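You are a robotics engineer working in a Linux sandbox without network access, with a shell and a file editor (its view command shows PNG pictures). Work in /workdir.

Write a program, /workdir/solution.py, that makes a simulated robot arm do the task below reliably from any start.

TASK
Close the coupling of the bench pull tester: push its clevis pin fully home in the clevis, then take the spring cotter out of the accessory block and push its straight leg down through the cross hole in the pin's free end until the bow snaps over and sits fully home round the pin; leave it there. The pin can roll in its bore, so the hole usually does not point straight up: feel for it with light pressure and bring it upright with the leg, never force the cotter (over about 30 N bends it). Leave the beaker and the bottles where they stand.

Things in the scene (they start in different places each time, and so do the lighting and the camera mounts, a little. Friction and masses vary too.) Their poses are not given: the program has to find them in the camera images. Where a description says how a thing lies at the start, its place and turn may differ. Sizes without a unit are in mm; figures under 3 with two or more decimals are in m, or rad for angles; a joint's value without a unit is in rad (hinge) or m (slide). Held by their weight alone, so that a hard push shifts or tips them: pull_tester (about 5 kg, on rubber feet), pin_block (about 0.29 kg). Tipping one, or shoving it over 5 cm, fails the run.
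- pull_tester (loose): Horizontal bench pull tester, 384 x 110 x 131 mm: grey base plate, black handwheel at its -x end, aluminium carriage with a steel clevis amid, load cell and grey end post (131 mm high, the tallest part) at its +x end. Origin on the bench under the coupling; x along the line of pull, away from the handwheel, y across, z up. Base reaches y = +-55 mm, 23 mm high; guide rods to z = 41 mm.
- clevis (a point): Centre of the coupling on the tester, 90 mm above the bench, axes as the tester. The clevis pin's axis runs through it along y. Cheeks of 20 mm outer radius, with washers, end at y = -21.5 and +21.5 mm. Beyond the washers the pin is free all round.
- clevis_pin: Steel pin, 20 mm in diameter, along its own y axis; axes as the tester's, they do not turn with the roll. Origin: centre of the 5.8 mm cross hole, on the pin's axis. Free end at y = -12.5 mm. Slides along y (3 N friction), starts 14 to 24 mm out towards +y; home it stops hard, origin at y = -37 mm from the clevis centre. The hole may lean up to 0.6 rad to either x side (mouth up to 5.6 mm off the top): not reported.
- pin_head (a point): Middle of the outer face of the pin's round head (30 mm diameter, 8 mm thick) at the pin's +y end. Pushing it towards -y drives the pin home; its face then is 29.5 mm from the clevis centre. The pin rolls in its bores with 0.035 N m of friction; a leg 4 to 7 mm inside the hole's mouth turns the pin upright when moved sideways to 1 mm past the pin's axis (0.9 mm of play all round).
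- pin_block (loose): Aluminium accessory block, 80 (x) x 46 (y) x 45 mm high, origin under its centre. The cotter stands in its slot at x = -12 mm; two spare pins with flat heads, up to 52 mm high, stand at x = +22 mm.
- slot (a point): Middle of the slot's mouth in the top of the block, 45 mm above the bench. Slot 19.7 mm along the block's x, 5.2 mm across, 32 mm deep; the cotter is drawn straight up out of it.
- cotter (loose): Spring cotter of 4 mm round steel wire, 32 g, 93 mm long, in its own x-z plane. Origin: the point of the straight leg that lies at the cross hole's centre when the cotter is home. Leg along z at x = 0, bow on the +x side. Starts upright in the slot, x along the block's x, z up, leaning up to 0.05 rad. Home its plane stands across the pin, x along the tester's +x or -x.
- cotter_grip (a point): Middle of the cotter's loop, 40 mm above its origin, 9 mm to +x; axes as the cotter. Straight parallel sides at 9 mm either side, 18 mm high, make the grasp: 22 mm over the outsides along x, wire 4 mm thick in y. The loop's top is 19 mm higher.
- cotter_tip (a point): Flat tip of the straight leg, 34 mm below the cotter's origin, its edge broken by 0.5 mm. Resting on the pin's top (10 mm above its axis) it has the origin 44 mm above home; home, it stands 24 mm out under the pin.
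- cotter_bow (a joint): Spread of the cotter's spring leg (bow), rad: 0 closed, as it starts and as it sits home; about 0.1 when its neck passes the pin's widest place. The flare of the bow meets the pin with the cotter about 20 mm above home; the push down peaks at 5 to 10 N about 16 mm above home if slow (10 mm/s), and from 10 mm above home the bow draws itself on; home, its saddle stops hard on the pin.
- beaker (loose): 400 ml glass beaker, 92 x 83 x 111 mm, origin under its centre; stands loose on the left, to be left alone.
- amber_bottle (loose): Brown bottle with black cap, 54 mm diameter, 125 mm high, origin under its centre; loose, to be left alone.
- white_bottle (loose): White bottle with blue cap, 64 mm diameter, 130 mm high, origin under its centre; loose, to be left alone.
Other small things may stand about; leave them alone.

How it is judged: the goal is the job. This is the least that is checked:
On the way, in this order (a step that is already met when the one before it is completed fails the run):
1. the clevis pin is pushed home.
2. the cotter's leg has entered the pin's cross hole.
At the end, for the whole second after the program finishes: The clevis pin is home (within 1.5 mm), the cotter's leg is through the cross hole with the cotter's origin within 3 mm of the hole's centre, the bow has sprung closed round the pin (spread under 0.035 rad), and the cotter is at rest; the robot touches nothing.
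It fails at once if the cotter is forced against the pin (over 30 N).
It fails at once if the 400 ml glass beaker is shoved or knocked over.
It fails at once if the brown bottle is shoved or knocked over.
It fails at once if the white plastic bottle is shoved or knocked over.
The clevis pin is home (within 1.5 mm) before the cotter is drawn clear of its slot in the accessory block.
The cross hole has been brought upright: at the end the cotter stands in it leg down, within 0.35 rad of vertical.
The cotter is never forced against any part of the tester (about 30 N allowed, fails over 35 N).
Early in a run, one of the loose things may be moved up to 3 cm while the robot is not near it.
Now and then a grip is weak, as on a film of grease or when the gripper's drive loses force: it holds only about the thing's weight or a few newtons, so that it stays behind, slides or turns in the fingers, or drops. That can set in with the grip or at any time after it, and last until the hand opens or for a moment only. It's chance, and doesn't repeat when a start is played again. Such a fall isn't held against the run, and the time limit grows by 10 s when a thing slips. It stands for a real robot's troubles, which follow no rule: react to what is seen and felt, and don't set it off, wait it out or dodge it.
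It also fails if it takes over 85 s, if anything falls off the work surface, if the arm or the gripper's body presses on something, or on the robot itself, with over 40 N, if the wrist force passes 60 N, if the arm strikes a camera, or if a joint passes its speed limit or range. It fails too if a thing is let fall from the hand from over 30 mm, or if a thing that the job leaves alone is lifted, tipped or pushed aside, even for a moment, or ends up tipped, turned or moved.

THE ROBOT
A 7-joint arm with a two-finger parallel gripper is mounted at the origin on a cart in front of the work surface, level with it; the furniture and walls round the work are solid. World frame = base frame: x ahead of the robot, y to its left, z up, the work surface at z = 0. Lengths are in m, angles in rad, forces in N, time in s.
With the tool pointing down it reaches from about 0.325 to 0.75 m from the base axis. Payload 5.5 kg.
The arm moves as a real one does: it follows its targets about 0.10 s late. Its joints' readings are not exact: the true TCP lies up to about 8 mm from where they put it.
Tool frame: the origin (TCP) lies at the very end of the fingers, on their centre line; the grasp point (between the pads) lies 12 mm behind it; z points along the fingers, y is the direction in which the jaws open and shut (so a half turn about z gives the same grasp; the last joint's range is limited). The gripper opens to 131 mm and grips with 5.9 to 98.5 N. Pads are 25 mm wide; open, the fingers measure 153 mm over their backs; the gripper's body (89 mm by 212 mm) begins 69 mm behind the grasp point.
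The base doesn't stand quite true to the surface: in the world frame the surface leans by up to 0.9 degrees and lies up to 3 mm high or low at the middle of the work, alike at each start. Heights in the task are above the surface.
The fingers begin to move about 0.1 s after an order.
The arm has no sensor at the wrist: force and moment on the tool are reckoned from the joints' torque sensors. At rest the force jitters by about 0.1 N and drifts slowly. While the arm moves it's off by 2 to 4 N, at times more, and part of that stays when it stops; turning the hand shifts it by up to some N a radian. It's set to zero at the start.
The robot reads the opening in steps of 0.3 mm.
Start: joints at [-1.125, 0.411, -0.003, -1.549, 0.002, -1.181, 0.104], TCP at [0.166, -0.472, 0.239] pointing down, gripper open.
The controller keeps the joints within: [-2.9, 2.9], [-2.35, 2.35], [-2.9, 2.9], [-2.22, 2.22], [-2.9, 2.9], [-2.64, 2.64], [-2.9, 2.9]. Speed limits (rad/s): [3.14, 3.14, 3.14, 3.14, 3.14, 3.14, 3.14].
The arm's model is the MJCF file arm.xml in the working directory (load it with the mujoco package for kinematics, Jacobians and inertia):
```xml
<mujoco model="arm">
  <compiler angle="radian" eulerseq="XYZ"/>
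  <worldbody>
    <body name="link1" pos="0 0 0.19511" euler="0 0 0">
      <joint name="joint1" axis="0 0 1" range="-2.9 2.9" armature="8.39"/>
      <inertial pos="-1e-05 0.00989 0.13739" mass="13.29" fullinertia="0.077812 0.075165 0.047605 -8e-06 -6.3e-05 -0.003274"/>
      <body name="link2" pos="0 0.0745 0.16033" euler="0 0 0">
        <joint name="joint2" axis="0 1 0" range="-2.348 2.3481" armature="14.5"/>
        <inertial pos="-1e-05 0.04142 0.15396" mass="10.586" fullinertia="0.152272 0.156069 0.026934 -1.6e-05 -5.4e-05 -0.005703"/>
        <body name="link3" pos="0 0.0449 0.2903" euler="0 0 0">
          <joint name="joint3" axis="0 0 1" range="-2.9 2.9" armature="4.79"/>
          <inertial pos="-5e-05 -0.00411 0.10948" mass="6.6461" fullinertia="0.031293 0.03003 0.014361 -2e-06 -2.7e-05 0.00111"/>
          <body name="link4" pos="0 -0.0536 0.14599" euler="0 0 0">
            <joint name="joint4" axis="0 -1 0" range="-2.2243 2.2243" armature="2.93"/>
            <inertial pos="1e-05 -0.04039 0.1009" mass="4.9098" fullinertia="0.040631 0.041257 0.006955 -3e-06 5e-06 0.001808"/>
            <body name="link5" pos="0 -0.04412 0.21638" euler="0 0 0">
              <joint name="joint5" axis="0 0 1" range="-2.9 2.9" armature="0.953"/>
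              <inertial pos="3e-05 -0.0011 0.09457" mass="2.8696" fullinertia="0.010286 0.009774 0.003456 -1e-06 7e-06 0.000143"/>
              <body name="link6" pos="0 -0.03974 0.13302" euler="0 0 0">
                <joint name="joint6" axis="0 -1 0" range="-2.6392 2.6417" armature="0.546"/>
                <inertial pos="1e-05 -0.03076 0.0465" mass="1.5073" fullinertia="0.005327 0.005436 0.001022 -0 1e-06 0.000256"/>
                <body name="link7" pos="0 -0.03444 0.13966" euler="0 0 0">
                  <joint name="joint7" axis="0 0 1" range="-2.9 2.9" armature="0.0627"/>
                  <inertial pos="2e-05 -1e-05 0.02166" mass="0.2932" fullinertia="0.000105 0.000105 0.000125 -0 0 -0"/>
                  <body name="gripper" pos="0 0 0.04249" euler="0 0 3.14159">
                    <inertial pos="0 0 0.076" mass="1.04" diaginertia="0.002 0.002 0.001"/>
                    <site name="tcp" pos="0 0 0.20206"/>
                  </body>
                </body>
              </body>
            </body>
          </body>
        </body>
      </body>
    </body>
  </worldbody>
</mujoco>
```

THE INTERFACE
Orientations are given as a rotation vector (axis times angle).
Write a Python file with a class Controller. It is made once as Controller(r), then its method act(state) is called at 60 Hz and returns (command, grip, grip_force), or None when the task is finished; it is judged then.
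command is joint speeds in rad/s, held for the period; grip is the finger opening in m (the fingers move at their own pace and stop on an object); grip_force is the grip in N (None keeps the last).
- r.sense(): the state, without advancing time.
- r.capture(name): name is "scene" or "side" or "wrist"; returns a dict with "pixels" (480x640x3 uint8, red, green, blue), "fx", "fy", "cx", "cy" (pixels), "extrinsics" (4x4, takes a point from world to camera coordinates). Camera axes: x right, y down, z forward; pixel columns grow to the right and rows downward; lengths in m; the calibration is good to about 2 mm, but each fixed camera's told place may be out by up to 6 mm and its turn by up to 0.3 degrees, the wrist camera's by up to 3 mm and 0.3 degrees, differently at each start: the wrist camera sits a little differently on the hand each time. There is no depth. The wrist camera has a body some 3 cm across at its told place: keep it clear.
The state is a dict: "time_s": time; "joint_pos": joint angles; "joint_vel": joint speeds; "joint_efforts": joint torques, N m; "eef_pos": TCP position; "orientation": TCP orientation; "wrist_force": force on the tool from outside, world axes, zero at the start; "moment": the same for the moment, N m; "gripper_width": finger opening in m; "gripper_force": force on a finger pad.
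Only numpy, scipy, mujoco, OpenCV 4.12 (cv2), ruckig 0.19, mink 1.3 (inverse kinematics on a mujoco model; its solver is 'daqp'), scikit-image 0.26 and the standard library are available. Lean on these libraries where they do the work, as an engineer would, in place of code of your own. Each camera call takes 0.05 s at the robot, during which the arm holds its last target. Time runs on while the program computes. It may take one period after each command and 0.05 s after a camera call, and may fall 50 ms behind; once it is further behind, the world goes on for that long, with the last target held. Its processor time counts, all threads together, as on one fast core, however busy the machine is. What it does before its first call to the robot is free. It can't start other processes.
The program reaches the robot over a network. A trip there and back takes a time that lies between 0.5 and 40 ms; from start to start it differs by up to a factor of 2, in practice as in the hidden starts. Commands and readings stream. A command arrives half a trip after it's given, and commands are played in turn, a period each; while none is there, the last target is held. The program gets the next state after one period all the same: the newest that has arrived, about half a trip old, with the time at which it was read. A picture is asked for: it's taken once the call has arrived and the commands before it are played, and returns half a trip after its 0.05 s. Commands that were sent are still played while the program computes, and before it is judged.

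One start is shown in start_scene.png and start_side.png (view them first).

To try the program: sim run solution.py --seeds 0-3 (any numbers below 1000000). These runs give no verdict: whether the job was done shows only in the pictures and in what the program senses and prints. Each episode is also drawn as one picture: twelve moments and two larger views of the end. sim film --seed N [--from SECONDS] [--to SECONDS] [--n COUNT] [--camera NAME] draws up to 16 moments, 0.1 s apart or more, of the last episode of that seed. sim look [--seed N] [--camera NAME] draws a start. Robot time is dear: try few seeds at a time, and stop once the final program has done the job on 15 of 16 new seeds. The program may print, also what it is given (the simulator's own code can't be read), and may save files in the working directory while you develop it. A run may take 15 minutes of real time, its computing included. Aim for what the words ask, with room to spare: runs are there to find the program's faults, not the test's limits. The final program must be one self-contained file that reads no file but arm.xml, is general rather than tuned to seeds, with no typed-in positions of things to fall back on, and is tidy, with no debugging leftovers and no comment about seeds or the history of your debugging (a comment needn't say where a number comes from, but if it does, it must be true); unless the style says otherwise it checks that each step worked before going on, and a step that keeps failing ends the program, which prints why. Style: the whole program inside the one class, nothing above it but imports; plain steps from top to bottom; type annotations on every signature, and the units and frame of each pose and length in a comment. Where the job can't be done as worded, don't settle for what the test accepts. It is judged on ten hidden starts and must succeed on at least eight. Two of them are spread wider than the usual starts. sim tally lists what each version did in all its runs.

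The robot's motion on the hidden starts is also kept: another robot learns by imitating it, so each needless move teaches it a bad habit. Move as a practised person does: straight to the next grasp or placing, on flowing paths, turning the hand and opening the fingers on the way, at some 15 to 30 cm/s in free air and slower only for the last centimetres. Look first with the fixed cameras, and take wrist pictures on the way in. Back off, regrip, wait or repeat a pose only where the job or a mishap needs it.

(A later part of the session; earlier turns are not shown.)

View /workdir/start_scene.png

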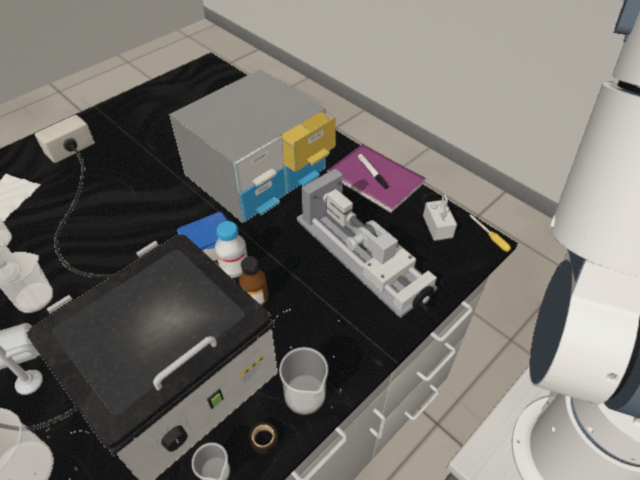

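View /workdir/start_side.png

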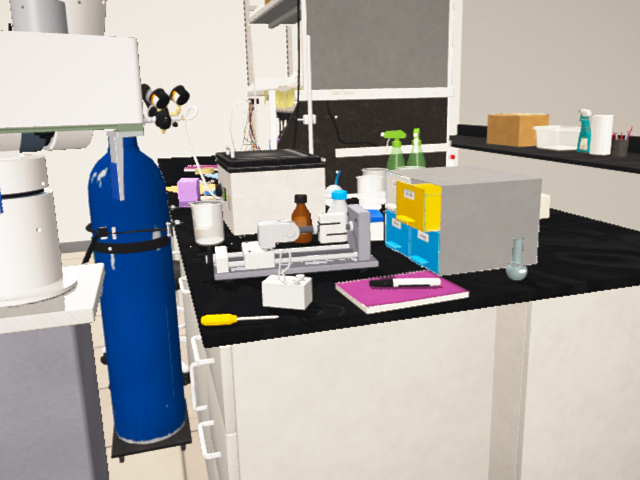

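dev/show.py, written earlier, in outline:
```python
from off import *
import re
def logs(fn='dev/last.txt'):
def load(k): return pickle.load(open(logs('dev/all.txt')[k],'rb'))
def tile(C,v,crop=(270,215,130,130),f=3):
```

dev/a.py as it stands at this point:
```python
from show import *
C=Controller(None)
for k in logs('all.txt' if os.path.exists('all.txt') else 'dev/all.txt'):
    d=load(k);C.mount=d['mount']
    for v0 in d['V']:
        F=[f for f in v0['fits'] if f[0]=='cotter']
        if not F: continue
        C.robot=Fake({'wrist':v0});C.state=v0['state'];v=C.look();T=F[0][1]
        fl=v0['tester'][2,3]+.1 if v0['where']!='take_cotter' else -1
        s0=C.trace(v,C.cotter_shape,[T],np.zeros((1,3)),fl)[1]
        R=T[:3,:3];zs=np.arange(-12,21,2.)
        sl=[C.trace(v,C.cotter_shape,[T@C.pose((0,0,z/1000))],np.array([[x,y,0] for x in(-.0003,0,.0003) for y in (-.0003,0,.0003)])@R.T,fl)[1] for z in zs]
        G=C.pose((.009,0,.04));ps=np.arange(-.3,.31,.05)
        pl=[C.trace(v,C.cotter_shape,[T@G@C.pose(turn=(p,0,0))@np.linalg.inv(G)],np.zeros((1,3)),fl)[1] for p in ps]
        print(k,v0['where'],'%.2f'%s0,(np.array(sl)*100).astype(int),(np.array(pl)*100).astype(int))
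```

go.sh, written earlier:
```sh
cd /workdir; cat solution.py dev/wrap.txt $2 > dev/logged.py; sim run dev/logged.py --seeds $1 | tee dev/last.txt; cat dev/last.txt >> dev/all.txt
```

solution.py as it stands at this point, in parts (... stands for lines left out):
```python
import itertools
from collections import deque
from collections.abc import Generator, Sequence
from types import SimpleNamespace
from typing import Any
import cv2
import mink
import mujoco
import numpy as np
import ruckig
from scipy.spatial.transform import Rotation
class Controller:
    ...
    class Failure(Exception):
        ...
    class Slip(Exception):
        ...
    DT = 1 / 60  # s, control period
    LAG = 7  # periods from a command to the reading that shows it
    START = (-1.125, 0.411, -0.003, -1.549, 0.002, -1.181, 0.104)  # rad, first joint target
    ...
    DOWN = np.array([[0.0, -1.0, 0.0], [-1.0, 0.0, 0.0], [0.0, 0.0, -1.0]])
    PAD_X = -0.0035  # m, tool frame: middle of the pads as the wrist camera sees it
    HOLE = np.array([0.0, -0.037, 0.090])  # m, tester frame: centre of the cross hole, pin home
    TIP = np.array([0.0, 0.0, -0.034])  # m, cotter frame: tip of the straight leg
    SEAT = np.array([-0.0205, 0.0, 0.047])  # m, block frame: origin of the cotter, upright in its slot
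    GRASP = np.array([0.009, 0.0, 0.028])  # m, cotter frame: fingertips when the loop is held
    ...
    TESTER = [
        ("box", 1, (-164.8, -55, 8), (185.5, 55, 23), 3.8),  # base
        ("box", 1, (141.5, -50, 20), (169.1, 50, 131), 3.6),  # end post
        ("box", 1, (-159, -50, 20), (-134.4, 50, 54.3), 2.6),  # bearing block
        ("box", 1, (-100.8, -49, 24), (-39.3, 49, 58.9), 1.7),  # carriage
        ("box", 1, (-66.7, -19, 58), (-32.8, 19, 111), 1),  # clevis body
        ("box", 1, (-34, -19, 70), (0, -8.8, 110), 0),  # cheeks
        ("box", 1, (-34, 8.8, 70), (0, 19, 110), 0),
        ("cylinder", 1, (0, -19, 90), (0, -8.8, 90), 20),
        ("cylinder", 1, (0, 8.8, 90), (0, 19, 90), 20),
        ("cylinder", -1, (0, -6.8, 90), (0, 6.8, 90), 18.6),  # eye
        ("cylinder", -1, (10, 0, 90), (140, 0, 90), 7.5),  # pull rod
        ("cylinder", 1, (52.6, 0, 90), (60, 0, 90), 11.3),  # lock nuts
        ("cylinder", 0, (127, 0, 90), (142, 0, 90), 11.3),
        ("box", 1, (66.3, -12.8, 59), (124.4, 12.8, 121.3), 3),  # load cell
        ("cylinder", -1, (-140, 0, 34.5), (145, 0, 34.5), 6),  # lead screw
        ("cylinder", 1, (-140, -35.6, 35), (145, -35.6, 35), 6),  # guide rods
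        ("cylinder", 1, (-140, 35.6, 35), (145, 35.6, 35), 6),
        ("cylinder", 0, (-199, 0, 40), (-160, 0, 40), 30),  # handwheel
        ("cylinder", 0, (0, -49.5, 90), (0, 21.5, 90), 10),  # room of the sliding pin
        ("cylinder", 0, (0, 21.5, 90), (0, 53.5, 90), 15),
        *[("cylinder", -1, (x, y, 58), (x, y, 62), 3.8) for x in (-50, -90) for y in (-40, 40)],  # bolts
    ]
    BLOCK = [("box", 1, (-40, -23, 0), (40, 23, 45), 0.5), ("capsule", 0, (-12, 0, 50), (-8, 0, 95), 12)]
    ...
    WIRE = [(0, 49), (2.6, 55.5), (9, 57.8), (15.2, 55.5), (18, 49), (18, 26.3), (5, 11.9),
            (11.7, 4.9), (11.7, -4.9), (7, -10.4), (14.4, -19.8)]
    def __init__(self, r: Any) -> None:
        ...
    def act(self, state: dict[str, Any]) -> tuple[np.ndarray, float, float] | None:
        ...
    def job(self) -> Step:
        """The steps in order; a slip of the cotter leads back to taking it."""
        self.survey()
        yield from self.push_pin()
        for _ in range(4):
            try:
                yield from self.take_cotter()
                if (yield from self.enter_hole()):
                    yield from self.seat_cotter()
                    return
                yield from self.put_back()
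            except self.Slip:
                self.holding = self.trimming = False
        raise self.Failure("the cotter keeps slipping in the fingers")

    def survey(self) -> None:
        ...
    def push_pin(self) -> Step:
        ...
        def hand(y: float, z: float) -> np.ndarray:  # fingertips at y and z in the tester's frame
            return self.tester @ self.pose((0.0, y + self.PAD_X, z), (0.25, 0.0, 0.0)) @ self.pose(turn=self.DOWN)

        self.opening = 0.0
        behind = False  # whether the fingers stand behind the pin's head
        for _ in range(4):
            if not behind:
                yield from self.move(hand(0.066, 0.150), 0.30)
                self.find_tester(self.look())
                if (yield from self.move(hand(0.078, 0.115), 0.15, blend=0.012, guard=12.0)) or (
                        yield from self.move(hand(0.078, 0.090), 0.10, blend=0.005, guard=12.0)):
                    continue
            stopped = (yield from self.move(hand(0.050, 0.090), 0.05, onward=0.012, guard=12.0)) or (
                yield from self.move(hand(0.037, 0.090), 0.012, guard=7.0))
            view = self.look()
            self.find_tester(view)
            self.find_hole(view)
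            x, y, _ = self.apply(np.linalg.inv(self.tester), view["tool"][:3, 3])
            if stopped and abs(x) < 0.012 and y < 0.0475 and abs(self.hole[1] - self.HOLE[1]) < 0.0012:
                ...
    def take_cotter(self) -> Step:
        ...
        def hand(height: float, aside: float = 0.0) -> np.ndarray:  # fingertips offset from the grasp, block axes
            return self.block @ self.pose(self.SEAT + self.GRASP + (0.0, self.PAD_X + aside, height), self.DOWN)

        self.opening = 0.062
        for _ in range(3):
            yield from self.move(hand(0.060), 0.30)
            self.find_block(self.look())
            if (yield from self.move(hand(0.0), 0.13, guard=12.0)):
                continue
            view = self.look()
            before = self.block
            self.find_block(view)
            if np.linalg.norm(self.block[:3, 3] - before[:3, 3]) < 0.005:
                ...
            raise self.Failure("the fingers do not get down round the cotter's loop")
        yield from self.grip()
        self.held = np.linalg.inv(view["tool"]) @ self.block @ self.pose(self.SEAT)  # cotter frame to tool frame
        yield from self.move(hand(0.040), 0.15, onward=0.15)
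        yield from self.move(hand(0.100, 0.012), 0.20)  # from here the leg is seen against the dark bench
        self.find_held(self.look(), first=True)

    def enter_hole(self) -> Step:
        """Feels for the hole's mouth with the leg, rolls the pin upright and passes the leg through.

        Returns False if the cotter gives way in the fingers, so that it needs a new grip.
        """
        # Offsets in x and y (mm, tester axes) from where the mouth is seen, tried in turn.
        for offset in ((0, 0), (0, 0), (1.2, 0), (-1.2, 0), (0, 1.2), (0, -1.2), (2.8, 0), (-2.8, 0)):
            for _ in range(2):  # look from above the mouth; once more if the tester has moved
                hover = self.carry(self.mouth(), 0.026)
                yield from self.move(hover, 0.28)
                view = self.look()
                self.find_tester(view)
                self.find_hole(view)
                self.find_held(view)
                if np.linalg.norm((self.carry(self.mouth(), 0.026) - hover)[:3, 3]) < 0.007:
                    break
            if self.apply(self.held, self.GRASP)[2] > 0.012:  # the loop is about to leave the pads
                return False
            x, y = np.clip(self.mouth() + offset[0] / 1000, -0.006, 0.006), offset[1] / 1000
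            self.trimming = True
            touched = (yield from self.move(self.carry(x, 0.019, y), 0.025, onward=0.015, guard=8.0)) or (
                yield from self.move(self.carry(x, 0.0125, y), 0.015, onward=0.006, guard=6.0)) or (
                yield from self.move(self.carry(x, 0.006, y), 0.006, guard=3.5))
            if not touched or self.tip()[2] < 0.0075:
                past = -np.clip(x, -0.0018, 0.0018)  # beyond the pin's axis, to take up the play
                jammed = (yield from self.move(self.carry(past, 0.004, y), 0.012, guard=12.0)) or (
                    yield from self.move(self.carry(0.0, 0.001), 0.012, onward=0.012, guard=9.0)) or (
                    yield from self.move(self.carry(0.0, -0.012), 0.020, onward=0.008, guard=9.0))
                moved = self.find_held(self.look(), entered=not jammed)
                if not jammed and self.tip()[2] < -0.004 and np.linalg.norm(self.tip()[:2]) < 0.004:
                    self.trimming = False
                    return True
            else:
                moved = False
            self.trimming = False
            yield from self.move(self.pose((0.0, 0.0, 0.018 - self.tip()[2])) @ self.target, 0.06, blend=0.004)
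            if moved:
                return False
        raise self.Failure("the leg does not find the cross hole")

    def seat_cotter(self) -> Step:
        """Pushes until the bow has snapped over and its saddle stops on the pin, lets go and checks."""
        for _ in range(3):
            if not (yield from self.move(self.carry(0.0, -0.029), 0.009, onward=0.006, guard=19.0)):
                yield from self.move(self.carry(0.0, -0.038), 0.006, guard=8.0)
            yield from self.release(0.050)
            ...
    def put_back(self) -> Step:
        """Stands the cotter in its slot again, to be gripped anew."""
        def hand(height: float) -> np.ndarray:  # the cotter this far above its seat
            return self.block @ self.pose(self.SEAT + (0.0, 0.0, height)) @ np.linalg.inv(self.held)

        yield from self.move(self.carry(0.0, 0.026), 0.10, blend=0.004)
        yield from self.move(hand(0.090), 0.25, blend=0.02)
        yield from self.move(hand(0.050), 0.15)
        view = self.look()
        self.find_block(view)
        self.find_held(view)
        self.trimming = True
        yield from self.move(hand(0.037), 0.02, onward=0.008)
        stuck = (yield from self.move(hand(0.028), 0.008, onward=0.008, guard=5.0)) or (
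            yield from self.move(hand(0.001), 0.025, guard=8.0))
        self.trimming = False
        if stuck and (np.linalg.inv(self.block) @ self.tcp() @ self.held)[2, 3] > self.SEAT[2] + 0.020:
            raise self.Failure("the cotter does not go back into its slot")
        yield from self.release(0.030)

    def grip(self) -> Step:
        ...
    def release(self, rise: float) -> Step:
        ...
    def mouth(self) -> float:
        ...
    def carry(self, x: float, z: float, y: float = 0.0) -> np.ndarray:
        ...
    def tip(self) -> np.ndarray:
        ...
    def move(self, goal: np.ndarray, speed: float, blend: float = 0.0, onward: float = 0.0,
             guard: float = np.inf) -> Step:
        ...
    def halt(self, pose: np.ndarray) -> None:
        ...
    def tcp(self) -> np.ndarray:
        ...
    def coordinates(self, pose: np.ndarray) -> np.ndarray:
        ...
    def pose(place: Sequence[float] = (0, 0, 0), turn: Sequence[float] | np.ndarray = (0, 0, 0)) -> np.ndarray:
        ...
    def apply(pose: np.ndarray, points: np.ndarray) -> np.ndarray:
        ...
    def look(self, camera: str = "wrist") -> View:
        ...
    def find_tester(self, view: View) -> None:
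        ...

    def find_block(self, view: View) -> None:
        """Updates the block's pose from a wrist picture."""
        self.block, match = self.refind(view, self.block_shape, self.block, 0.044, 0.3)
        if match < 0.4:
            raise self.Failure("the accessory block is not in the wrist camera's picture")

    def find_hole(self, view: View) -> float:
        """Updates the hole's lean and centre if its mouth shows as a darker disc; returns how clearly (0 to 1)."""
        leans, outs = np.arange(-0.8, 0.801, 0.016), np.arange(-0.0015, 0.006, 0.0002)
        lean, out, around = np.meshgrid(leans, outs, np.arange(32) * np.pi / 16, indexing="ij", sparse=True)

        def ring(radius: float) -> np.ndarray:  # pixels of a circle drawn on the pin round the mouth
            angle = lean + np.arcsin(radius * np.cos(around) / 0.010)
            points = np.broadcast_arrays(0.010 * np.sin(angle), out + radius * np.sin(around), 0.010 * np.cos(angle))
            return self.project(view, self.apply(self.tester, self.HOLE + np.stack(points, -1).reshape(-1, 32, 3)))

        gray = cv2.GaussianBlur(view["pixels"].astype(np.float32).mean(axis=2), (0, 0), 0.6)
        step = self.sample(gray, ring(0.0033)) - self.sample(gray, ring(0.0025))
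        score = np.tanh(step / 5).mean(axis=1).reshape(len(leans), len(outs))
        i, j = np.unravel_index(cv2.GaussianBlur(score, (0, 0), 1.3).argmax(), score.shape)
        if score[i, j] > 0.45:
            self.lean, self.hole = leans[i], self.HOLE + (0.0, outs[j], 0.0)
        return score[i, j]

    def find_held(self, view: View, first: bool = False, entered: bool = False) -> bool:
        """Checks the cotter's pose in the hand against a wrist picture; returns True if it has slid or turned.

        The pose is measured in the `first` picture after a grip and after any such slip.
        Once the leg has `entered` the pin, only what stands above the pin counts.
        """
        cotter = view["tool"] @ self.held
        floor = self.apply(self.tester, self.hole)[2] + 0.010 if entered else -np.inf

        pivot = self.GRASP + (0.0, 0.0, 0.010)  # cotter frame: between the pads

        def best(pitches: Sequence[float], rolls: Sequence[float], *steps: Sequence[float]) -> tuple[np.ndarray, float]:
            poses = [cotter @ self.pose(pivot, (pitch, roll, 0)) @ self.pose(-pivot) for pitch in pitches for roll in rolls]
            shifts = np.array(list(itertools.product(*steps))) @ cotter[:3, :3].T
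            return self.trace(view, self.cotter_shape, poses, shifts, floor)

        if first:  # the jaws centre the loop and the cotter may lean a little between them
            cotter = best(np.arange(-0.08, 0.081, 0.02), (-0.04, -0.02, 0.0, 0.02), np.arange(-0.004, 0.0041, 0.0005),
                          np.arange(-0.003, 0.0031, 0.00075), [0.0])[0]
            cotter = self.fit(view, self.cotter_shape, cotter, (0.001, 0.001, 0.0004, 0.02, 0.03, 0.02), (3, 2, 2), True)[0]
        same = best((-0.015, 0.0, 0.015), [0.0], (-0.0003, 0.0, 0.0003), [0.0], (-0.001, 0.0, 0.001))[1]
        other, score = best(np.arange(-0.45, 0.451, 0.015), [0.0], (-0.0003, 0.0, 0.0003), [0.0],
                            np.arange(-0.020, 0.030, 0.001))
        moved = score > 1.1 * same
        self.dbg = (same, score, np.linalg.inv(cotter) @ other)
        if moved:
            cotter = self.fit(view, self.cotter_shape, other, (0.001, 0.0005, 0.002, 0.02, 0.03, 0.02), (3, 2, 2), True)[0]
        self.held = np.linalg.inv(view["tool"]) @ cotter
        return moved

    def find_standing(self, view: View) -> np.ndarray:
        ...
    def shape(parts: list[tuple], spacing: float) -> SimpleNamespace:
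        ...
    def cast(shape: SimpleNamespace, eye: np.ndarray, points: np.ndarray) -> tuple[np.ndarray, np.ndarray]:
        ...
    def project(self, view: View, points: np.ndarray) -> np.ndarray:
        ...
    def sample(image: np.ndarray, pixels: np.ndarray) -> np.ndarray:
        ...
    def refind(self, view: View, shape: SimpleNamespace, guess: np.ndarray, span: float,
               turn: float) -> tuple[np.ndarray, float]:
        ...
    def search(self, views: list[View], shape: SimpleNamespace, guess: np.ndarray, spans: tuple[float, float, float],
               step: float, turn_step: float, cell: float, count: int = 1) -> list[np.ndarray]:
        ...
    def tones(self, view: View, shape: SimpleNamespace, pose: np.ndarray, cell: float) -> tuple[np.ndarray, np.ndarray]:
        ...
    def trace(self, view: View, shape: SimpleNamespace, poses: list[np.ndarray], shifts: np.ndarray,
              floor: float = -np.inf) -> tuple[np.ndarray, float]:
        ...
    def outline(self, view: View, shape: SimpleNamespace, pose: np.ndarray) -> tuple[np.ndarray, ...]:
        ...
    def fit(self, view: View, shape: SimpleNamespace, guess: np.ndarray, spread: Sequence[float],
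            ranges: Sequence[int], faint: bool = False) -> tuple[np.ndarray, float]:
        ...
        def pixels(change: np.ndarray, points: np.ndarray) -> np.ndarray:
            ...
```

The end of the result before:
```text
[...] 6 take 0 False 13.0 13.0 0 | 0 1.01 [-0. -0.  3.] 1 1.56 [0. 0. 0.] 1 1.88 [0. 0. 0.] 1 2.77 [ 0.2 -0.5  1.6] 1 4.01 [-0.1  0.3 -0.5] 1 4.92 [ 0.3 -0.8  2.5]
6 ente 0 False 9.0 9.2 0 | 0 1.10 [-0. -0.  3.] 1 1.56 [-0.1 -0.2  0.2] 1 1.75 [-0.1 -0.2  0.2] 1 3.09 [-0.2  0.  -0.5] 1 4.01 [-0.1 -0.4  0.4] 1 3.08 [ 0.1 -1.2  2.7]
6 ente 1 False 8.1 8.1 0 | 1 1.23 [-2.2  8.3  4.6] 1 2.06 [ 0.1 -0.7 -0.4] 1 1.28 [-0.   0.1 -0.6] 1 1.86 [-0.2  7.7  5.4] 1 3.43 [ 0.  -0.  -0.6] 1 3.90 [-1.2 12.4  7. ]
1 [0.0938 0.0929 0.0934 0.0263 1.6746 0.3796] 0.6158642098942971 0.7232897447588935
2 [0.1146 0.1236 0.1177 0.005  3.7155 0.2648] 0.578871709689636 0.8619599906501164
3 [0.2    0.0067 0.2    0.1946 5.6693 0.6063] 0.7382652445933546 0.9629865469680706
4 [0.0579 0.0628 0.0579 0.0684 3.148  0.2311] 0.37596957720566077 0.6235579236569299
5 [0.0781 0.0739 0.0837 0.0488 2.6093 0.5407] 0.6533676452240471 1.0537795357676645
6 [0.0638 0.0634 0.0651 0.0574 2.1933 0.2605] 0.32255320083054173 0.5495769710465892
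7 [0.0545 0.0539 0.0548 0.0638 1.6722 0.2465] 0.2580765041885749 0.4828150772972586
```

```bash
cd /workdir/dev; cat > a.py <<'E'
from show import *
C=Controller(None);o=[]
for k in logs('dev/all.txt'):
    d=load(k);C.mount=d['mount']
    for i,v0 in enumerate(d['V']):
        if v0['where']=='take_cotter' and v0['fits'] and v0['fits'][0][0]=='block' and v0['tool'][2,3]>.11:
            C.robot=Fake({'wrist':v0});C.state=v0['state'];v=C.look();B=v0['fits'][0][1];t=time.time()
            poses=[B@C.pose(C.SEAT+C.TIP,(p,r,0))@C.pose(-C.TIP) for p in(-.04,-.02,0,.02,.04) for r in np.arange(-.08,.2,.025)]
            T,s=C.trace(v,C.cotter_shape,poses,np.array([(x,y,0) for x in np.arange(-.003,.0021,.001) for y in (-.0005,0,.0005)])@B[:3,:3].T,B[2,3]+.045)
            print(k,round(s,1),round(time.time()-t,3),C.apply(np.linalg.inv(B)@T,C.GRASP+[0,0,.012])*1000,Rot.from_matrix((np.linalg.inv(B)@T)[:3,:3]).as_rotvec())
            o.append(draw(C,v,C.cotter_shape,T,3,(255,0,0))[180*3:320*3,260*3:400*3])
save('a.png',grid(o,5))
E
python a.py
```

View /workdir/pics/a.png

View /workdir/pics/film_25_3.png

```text
0 12.0 0.034 [-2.7066 -0.9656 85.3757] [0.02 0.12 0.  ]
1 10.4 0.03 [-1.902 -0.5   84.923] [-0.     0.145  0.   ]
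2 11.6 0.032 [-1.7066 -0.9656 85.3757] [ 0.02  0.12 -0.  ]
3 11.6 0.031 [-1.902 -0.5   84.923] [ 0.     0.145 -0.   ]
3 2.8 0.031 [-12.0219  -0.5     86.8052] [ 0.    0.02 -0.  ]
3 3.2 0.031 [-12.7236  -0.9824  87.2218] [ 0.02 -0.03  0.  ]
3 3.3 0.032 [-14.5813  -0.9841  87.368 ] [ 0.02  -0.055 -0.   ]
4 11.7 0.031 [-2.5216 -0.9691 85.7979] [ 0.02   0.095 -0.   ]
5 11.8 0.031 [-1.7066 -0.9656 85.3757] [0.02 0.12 0.  ]
6 12.1 0.034 [-1.7066 -0.9656 85.3757] [ 0.02  0.12 -0.  ]
```

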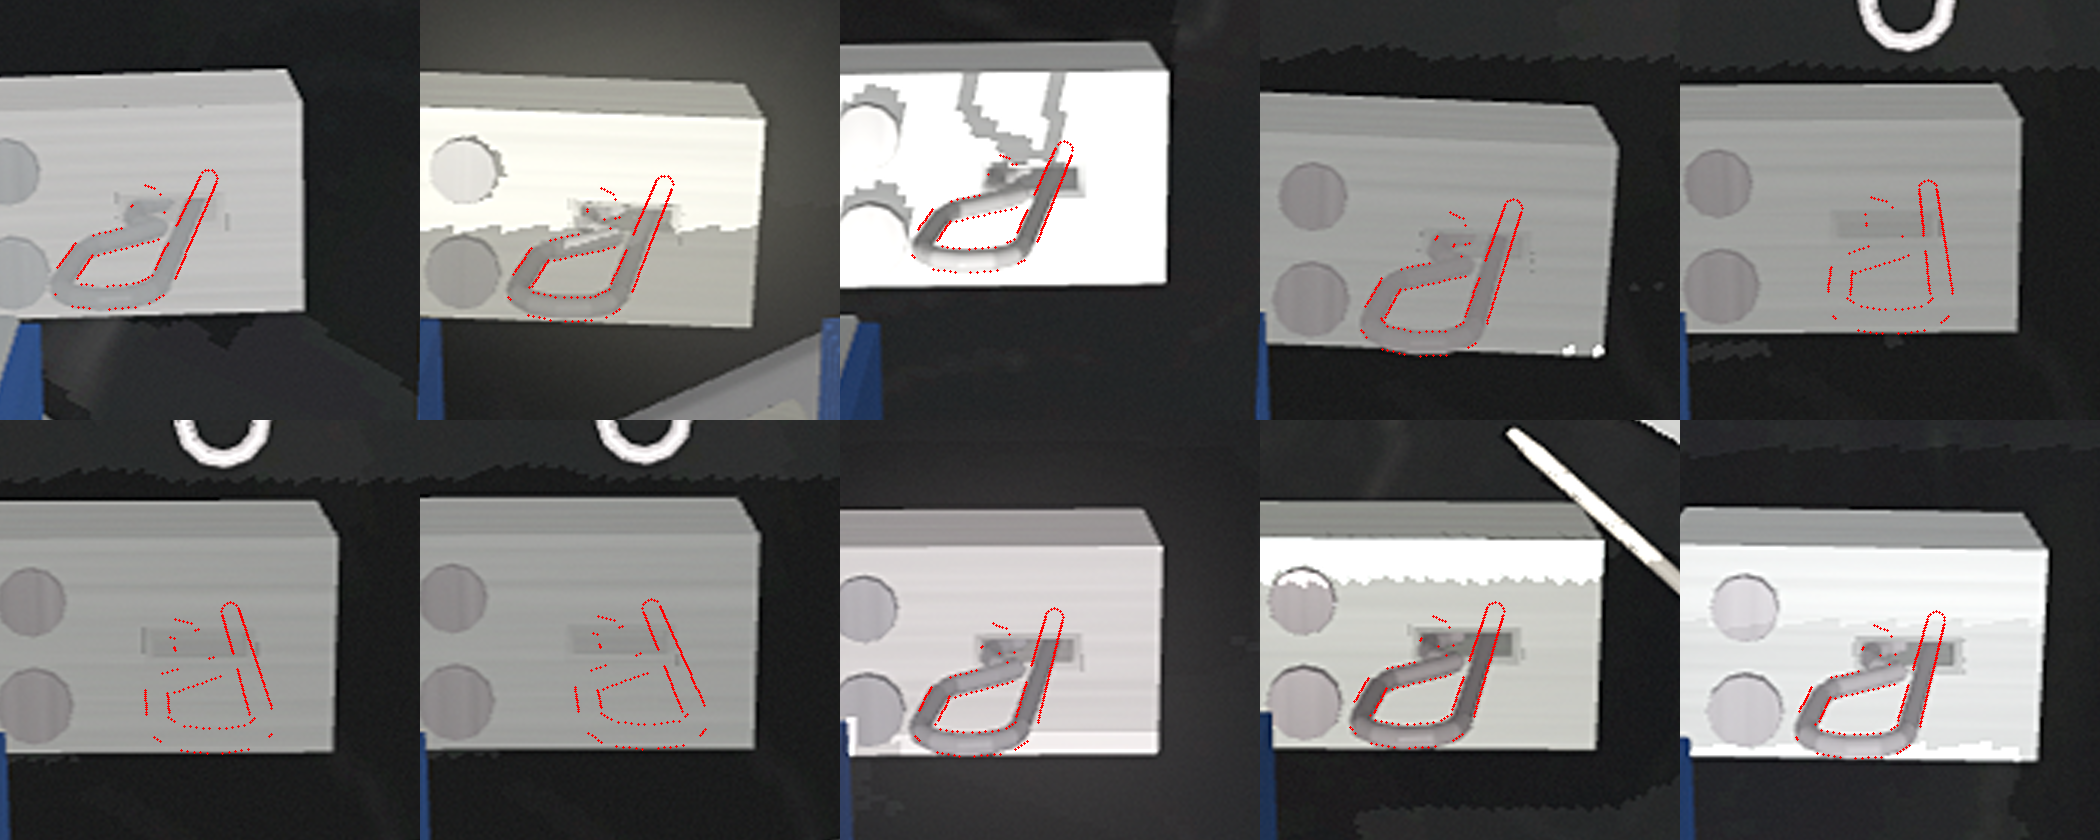

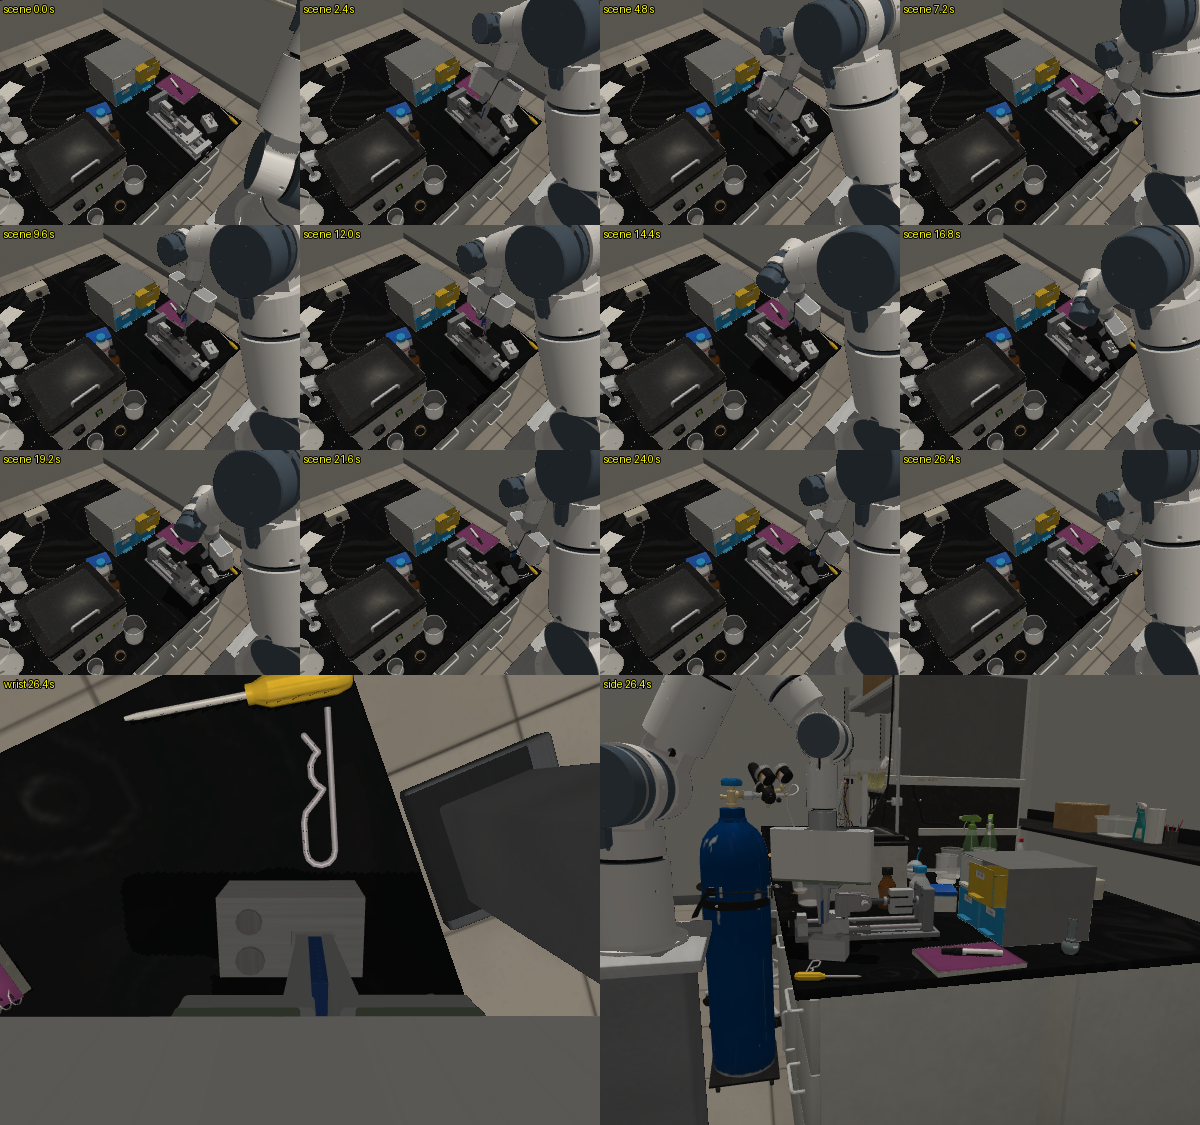

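```bash
cd /workdir; python - <<'E'
s=open('solution.py').read()
s=s.replace('''            self.find_block(self.look())
            if (yield from self.move(hand(0.0), 0.13''','''            view = self.look()
            self.find_block(view)
            if not self.in_slot(view):
                raise self.Failure("the cotter is not in its slot")
            if (yield from self.move(hand(0.0), 0.13''')
s=s.replace('''    def find_hole(''','''    def in_slot(self, view: View) -> bool:
        """Whether the cotter stands in the block's slot, at any lean."""
        poses = [self.block @ self.pose(self.SEAT + self.TIP, (pitch, roll, 0)) @ self.pose(-self.TIP)
                 for pitch in (-0.04, -0.02, 0.0, 0.02, 0.04) for roll in np.arange(-0.08, 0.2, 0.03)]
        shifts = np.outer(np.arange(-0.003, 0.0021, 0.001), self.block[:3, 0])
        return self.trace(view, self.cotter_shape, poses, shifts, self.block[2, 3] + 0.045)[1] > 5.5

    def find_hole(''',1)
s=s.replace('''        moved = score > 1.1 * same
''','''        change = np.linalg.inv(cotter) @ other
        far = abs(self.apply(change, pivot)[2] - pivot[2]) > 0.0025 or abs(change[2, 1]) > 0.025
        moved = far and score > (1.3 if entered else 1.02) * same
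''').replace("        if moved:\n            cotter = self.fit","        if moved and not entered:\n            cotter = self.fit")
a=s.index("            if not touched or self.tip()");b=s.index('        raise self.Failure("the leg does not find')
s=s[:a]+'''            if not touched or self.tip()[2] < 0.0075:
                past = -np.clip(x, -0.0018, 0.0018)  # beyond the pin's axis, to take up the play
                jammed = (yield from self.move(self.carry(past, 0.004, y), 0.012, guard=12.0)) or (
                    yield from self.move(self.carry(0.0, 0.001), 0.012, onward=0.012, guard=9.0)) or (
                    yield from self.move(self.carry(0.0, -0.012), 0.020, onward=0.008, guard=9.0))
                if not jammed and not self.find_held(self.look(), entered=True):
                    self.trimming = False
                    return True
            self.trimming = False
            yield from self.move(self.pose((0.0, 0.0, 0.018 - self.tip()[2])) @ self.target, 0.06, blend=0.004)
'''+s[b:]
s=s.replace('''                self.find_held(view)
                if np.linalg.norm((self.carry''','''                moved = self.find_held(view)
                if np.linalg.norm((self.carry''')
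s=s.replace('''            if self.apply(self.held, self.GRASP)[2] > 0.012:  # the loop is about to leave the pads
''','''            if moved and attempt > 0:
''').replace("for offset in ((0, 0), (0, 0), (1.2, 0), (-1.2, 0), (0, 1.2), (0, -1.2), (2.8, 0), (-2.8, 0)):","offsets = ((0, 0), (0, 0), (1.2, 0), (-1.2, 0), (0, 1.2), (0, -1.2), (2.8, 0), (-2.8, 0))\n        for attempt, offset in enumerate(offsets):")
open('solution.py','w').write(s)
E
cat > dev/brief.py <<'E'
from show import *
C=Controller
for k in ([int(a) for a in sys.argv[1:]] or logs()):
    L=load(k)['L'];H=[l for l in L if l['opening']==0 and l['where'] in('take_cotter','enter_hole','seat_cotter') and l['gripper_width']<.025]
    H=H[12:]
    def tip(l): return (C.apply(np.linalg.inv(l['tester'])@C.pose(l['eef_pos'],l['orientation'])@l['held'],C.TIP)-l['hole'])*1000
    E=[l for l in L if l['where']=='enter_hole'];P=np.array([tip(l) for l in E]) if E else np.zeros((1,3));F=np.array([l['wrist_force'] for l in E])
    Tg=np.array([(C.apply(np.linalg.inv(l['tester'])@l['target']@l['held'],C.TIP)-l['hole'])*1000 for l in E]) if E else P
    m=(P[:,2]<10.5)&(P[:,2]>7)
    S=[l for l in L if l['where']=='seat_cotter']
    print(k,'T%.1f'%L[-1]['time_s'],'width',np.percentile([l['gripper_width']*1000 for l in H],[0,100]).round(1),'gf',np.percentile([l['gripper_force'] for l in H],[0,100]).round(0),'entry err',abs(P-Tg)[m].max(0)[:2].round(1) if m.any() else '','Fz range',np.ptp(F[m,2]).round(1) if m.any() else '','seat Fz',round(max([l['wrist_force'][2] for l in S]+[0]),1),'end',tip([l for l in S if l['opening']==0][-1]).round(1) if S else '')
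E
bash dev/go.sh 7-12 | grep -v -E "block 1.00|block 0.9|tester 0.9|picture"; cd dev; python brief.py
```

```text
seed 7: ran (26.38 s, 0.48 s of it while the program computed)
  peaks (forces smoothed over 0.04 s; joint_speed as a share of its limit): {'wrist_N': 24.39, 'joint_speed': 0.24}
  printed:
    5.13 guard push_pin 7.0
    5.13 hole lean 0.432 out -0.30 m 0.89 tcp [-0.56 42.27 89.69]
    9.31 cotter 0.98 tip in tool [ -4.56   1.9  -62.39  -0.68  -4.82  -0.5 ]
    9.31 held  14.04 14.04 [ 0.  0.  0.  0. -0. -0.]
    10.73 hole lean 0.416 out -0.30 m 0.86 tcp [ 10.11 -39.95 178.85]
    10.73 held  8.67 9.17 [-0.3   0.57 -2.    1.5  -0.   -0.  ]
    14.47 held  7.95 7.96 [-0.    0.57  0.    1.5  -0.    0.  ]
    17.09 guard seat_cotter 8.0
    17.88 standing 6.15 [ 1.92  0.   15.88 -0.   12.    0.  ]
    19.99 guard seat_cotter 19.0
    20.77 standing 6.60 [ 3.11 -0.43 15.81  0.   16.    0.  ]
    23.05 guard seat_cotter 19.0
    23.83 standing 6.83 [ 3.25 -0.5  15.69  0.   20.    0.  ]
    Stopped: the cotter does not go home on the pin
    LOG /workdir/data/run_15084519.pkl
seed 8: ran (18.17 s, 0.41 s of it while the program computed)
  peaks (forces smoothed over 0.04 s; joint_speed as a share of its limit): {'wrist_N': 12.67, 'joint_speed': 0.2}
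  printed:
    4.73 guard push_pin 7.0
    4.73 hole lean -0.096 out -0.30 m 1.00 tcp [-0.56 41.7  89.45]
    8.62 cotter 0.97 tip in tool [ -7.46   4.73 -62.35   1.41  -0.91  -0.13]
    8.62 held  12.88 12.92 [ 0.  0.  0.  0. -0.  0.]
    9.71 hole lean -0.112 out -0.50 m 1.00 tcp [  6.56 -40.97 181.46]
    9.71 held  9.30 9.82 [-0.3   0.57 -2.    1.5  -0.   -0.  ]
    13.12 held  7.76 7.67 [-0.3  0.  -1.   0.  -0.   0. ]
    15.93 guard seat_cotter 8.0
    16.72 standing 7.08 [ 0.56  0.43  0.   -4.    8.    0.  ]
    LOG /workdir/data/run_15072766.pkl
seed 9: ran (17.43 s, 0.41 s of it while the program computed)
  peaks (forces smoothed over 0.04 s; joint_speed as a share of its limit): {'wrist_N': 15.78, 'joint_speed': 0.35}
  printed:
    4.83 guard push_pin 7.0
    4.83 hole lean 0.480 out -0.30 m 1.00 tcp [-0.26 42.55 89.22]
    8.56 cotter 0.89 tip in tool [ -7.48   4.87 -62.12   1.    -3.99  -0.18]
    8.56 held  12.15 12.08 [ 0.3  -0.57  2.   -1.5   0.    0.  ]
    9.50 tester 0.88 [ 1.31  0.99 -0.94  0.18 -0.14  0.16]
    9.50 hole lean 0.368 out -0.30 m 0.96 tcp [ 13.12 -40.37 178.62]
    9.50 held  7.82 7.92 [ 0.3  -0.57  2.   -1.5  -0.   -0.  ]
    10.95 guard enter_hole 3.5
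    11.40 hole lean 0.368 out -0.30 m 0.97 tcp [ 12.62 -40.21 173.7 ]
    11.40 cotter 0.15 tip in tool [ -7.32  28.65 -75.84  34.37  -2.98   0.56]
    11.40 held MOVED 3.75 5.03 [  0.3   12.85 -15.76  34.5   -0.    -0.  ]
    12.27 hole lean 0.336 out -0.10 m 0.92 tcp [ 16.   -33.55 199.44]
    12.27 cotter 0.50 tip in tool [ -7.84  24.39 -60.36  35.71  -3.29   0.64]
    12.27 held MOVED 3.59 3.97 [-0.3   0.57 16.    1.5  -0.    0.  ]
    13.90 block 0.50 [ 6.62  0.62 -0.71 -0.01  0.01 -0.27]
    13.90 cotter 0.31 tip in tool [ -8.4   -3.65 -36.76   9.8   -3.29   0.39]
    13.90 held MOVED 2.18 3.41 [  0.3   -9.59  30.23 -25.5   -0.     0.  ]
    Stopped: the cotter is not in its slot
    LOG /workdir/data/run_15079555.pkl
seed 10: ran (26.34 s, 0.57 s of it while the program computed)
  peaks (forces smoothed over 0.04 s; joint_speed as a share of its limit): {'wrist_N': 24.44, 'joint_speed': 0.52}
  printed:
    5.03 guard push_pin 7.0
    5.03 hole lean -0.368 out -0.30 m 1.00 tcp [-0.47 40.72 89.77]
    8.84 cotter 0.97 tip in tool [ -7.51   3.98 -62.64   1.03   0.5   -0.12]
    8.84 held  14.29 14.29 [-0. -0.  0.  0.  0.  0.]
    10.15 hole lean -0.384 out -0.30 m 1.00 tcp [ -8.83 -20.89 180.35]
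    10.15 held  11.59 11.55 [0. 0. 0. 0. 0. 0.]
    10.72 hole lean -0.368 out -0.50 m 0.96 tcp [  2.56 -40.93 177.79]
    10.72 held  9.89 9.91 [ 0.  0.  0.  0. -0. -0.]
    14.38 held  8.36 8.37 [-0.3  0.  -1.   0.   0.   0. ]
    16.95 guard seat_cotter 8.0
    17.73 standing 6.34 [ 1.86  0.23 15.94 -4.    8.    0.  ]
    20.09 guard seat_cotter 19.0
    20.88 standing 6.54 [ 2.   -0.49 15.89  0.   12.   -0.  ]
    23.02 guard seat_cotter 19.0
    23.81 standing 6.55 [ 2.64 -0.49 15.8   0.   16.    0.  ]
    Stopped: the cotter does not go home on the pin
    LOG /workdir/data/run_15086044.pkl
seed 11: ran (21.35 s, 0.42 s of it while the program computed)
  peaks (forces smoothed over 0.04 s; joint_speed as a share of its limit): {'wrist_N': 19.46, 'joint_speed': 0.26}
  printed:
    2.72 tester 0.89 [ 1.48 13.41 -1.36  0.64  0.95 -0.84]
    3.98 guard push_pin 12.0
    3.98 hole lean 0.496 out -0.50 m 0.99 tcp [13.96 39.37 90.15]
    4.88 tester 0.86 [-0.88  0.53 -0.39 -0.2   0.15  0.11]
    7.08 guard push_pin 7.0
    7.08 hole lean 0.384 out -0.30 m 1.00 tcp [-0.99 40.22 89.53]
    11.12 cotter 0.95 tip in tool [ -8.48   4.99 -62.53   1.69  -2.35  -0.4 ]
    11.12 held  12.47 12.55 [-0. -0.  0.  0. -0. -0.]
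    12.34 hole lean 0.384 out -0.10 m 1.00 tcp [ 13.21 -40.76 182.81]
    12.34 held  7.56 7.61 [ 0.    0.57 -1.    1.5  -0.   -0.  ]
    16.09 held  7.84 7.85 [0. 0. 0. 0. 0. 0.]
    19.09 guard seat_cotter 8.0
    19.88 standing 6.74 [ 0.37  0.6   0.    0.   12.   -0.  ]
    LOG /workdir/data/run_15107962.pkl
seed 12: ran (18.23 s, 0.4 s of it while the program computed)
  peaks (forces smoothed over 0.04 s; joint_speed as a share of its limit): {'wrist_N': 12.85, 'joint_speed': 0.57}
  printed:
    4.74 guard push_pin 7.0
    4.74 hole lean -0.256 out -0.30 m 1.00 tcp [-0.08 43.49 89.24]
    8.59 cotter 0.95 tip in tool [ -7.59   4.88 -63.46   1.63  -1.45  -0.13]
    8.59 held  13.54 13.50 [ 0.  0.  0.  0. -0. -0.]
    9.72 hole lean -0.256 out -0.30 m 0.99 tcp [  3.88 -42.01 181.58]
    9.72 held  10.33 10.28 [-0.3  0.   0.   0.  -0.  -0. ]
    13.33 held  9.82 9.82 [-0.3  0.  -1.   0.  -0.  -0. ]
    15.99 guard seat_cotter 8.0
    16.77 standing 9.08 [ 0.49  0.08  0.   -4.   12.    0.  ]
    LOG /workdir/data/run_15107804.pkl
6 run
7 T25.1 width [18.7 23. ] gf [ 0. 63.] entry err [0.2 0.6] Fz range 1.5 seat Fz 25.4 end [ -3.5  -0.5 -17.6]
8 T16.7 width [20.4 20.4] gf [60. 60.] entry err [0.1 0.5] Fz range 1.5 seat Fz 13.4 end [ -0.3   0.6 -33.4]
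9 T16.1 width [19.6 21.3] gf [11. 61.] entry err [1.7 1.1] Fz range 4.5 seat Fz 0 end 
10 T25.0 width [19.6 23. ] gf [ 0. 61.] entry err [0.2 0.5] Fz range 1.9 seat Fz 26.0 end [ -2.8  -0.5 -17.8]
11 T19.9 width [20.7 20.7] gf [60. 60.] entry err [0.1 0.5] Fz range 3.2 seat Fz 12.9 end [  0.4  -0.4 -34.5]
12 T16.8 width [20.4 20.4] gf [60. 60.] entry err [0.2 0.8] Fz range 3.2 seat Fz 15.8 end [ -0.8   0.5 -33. ]
```

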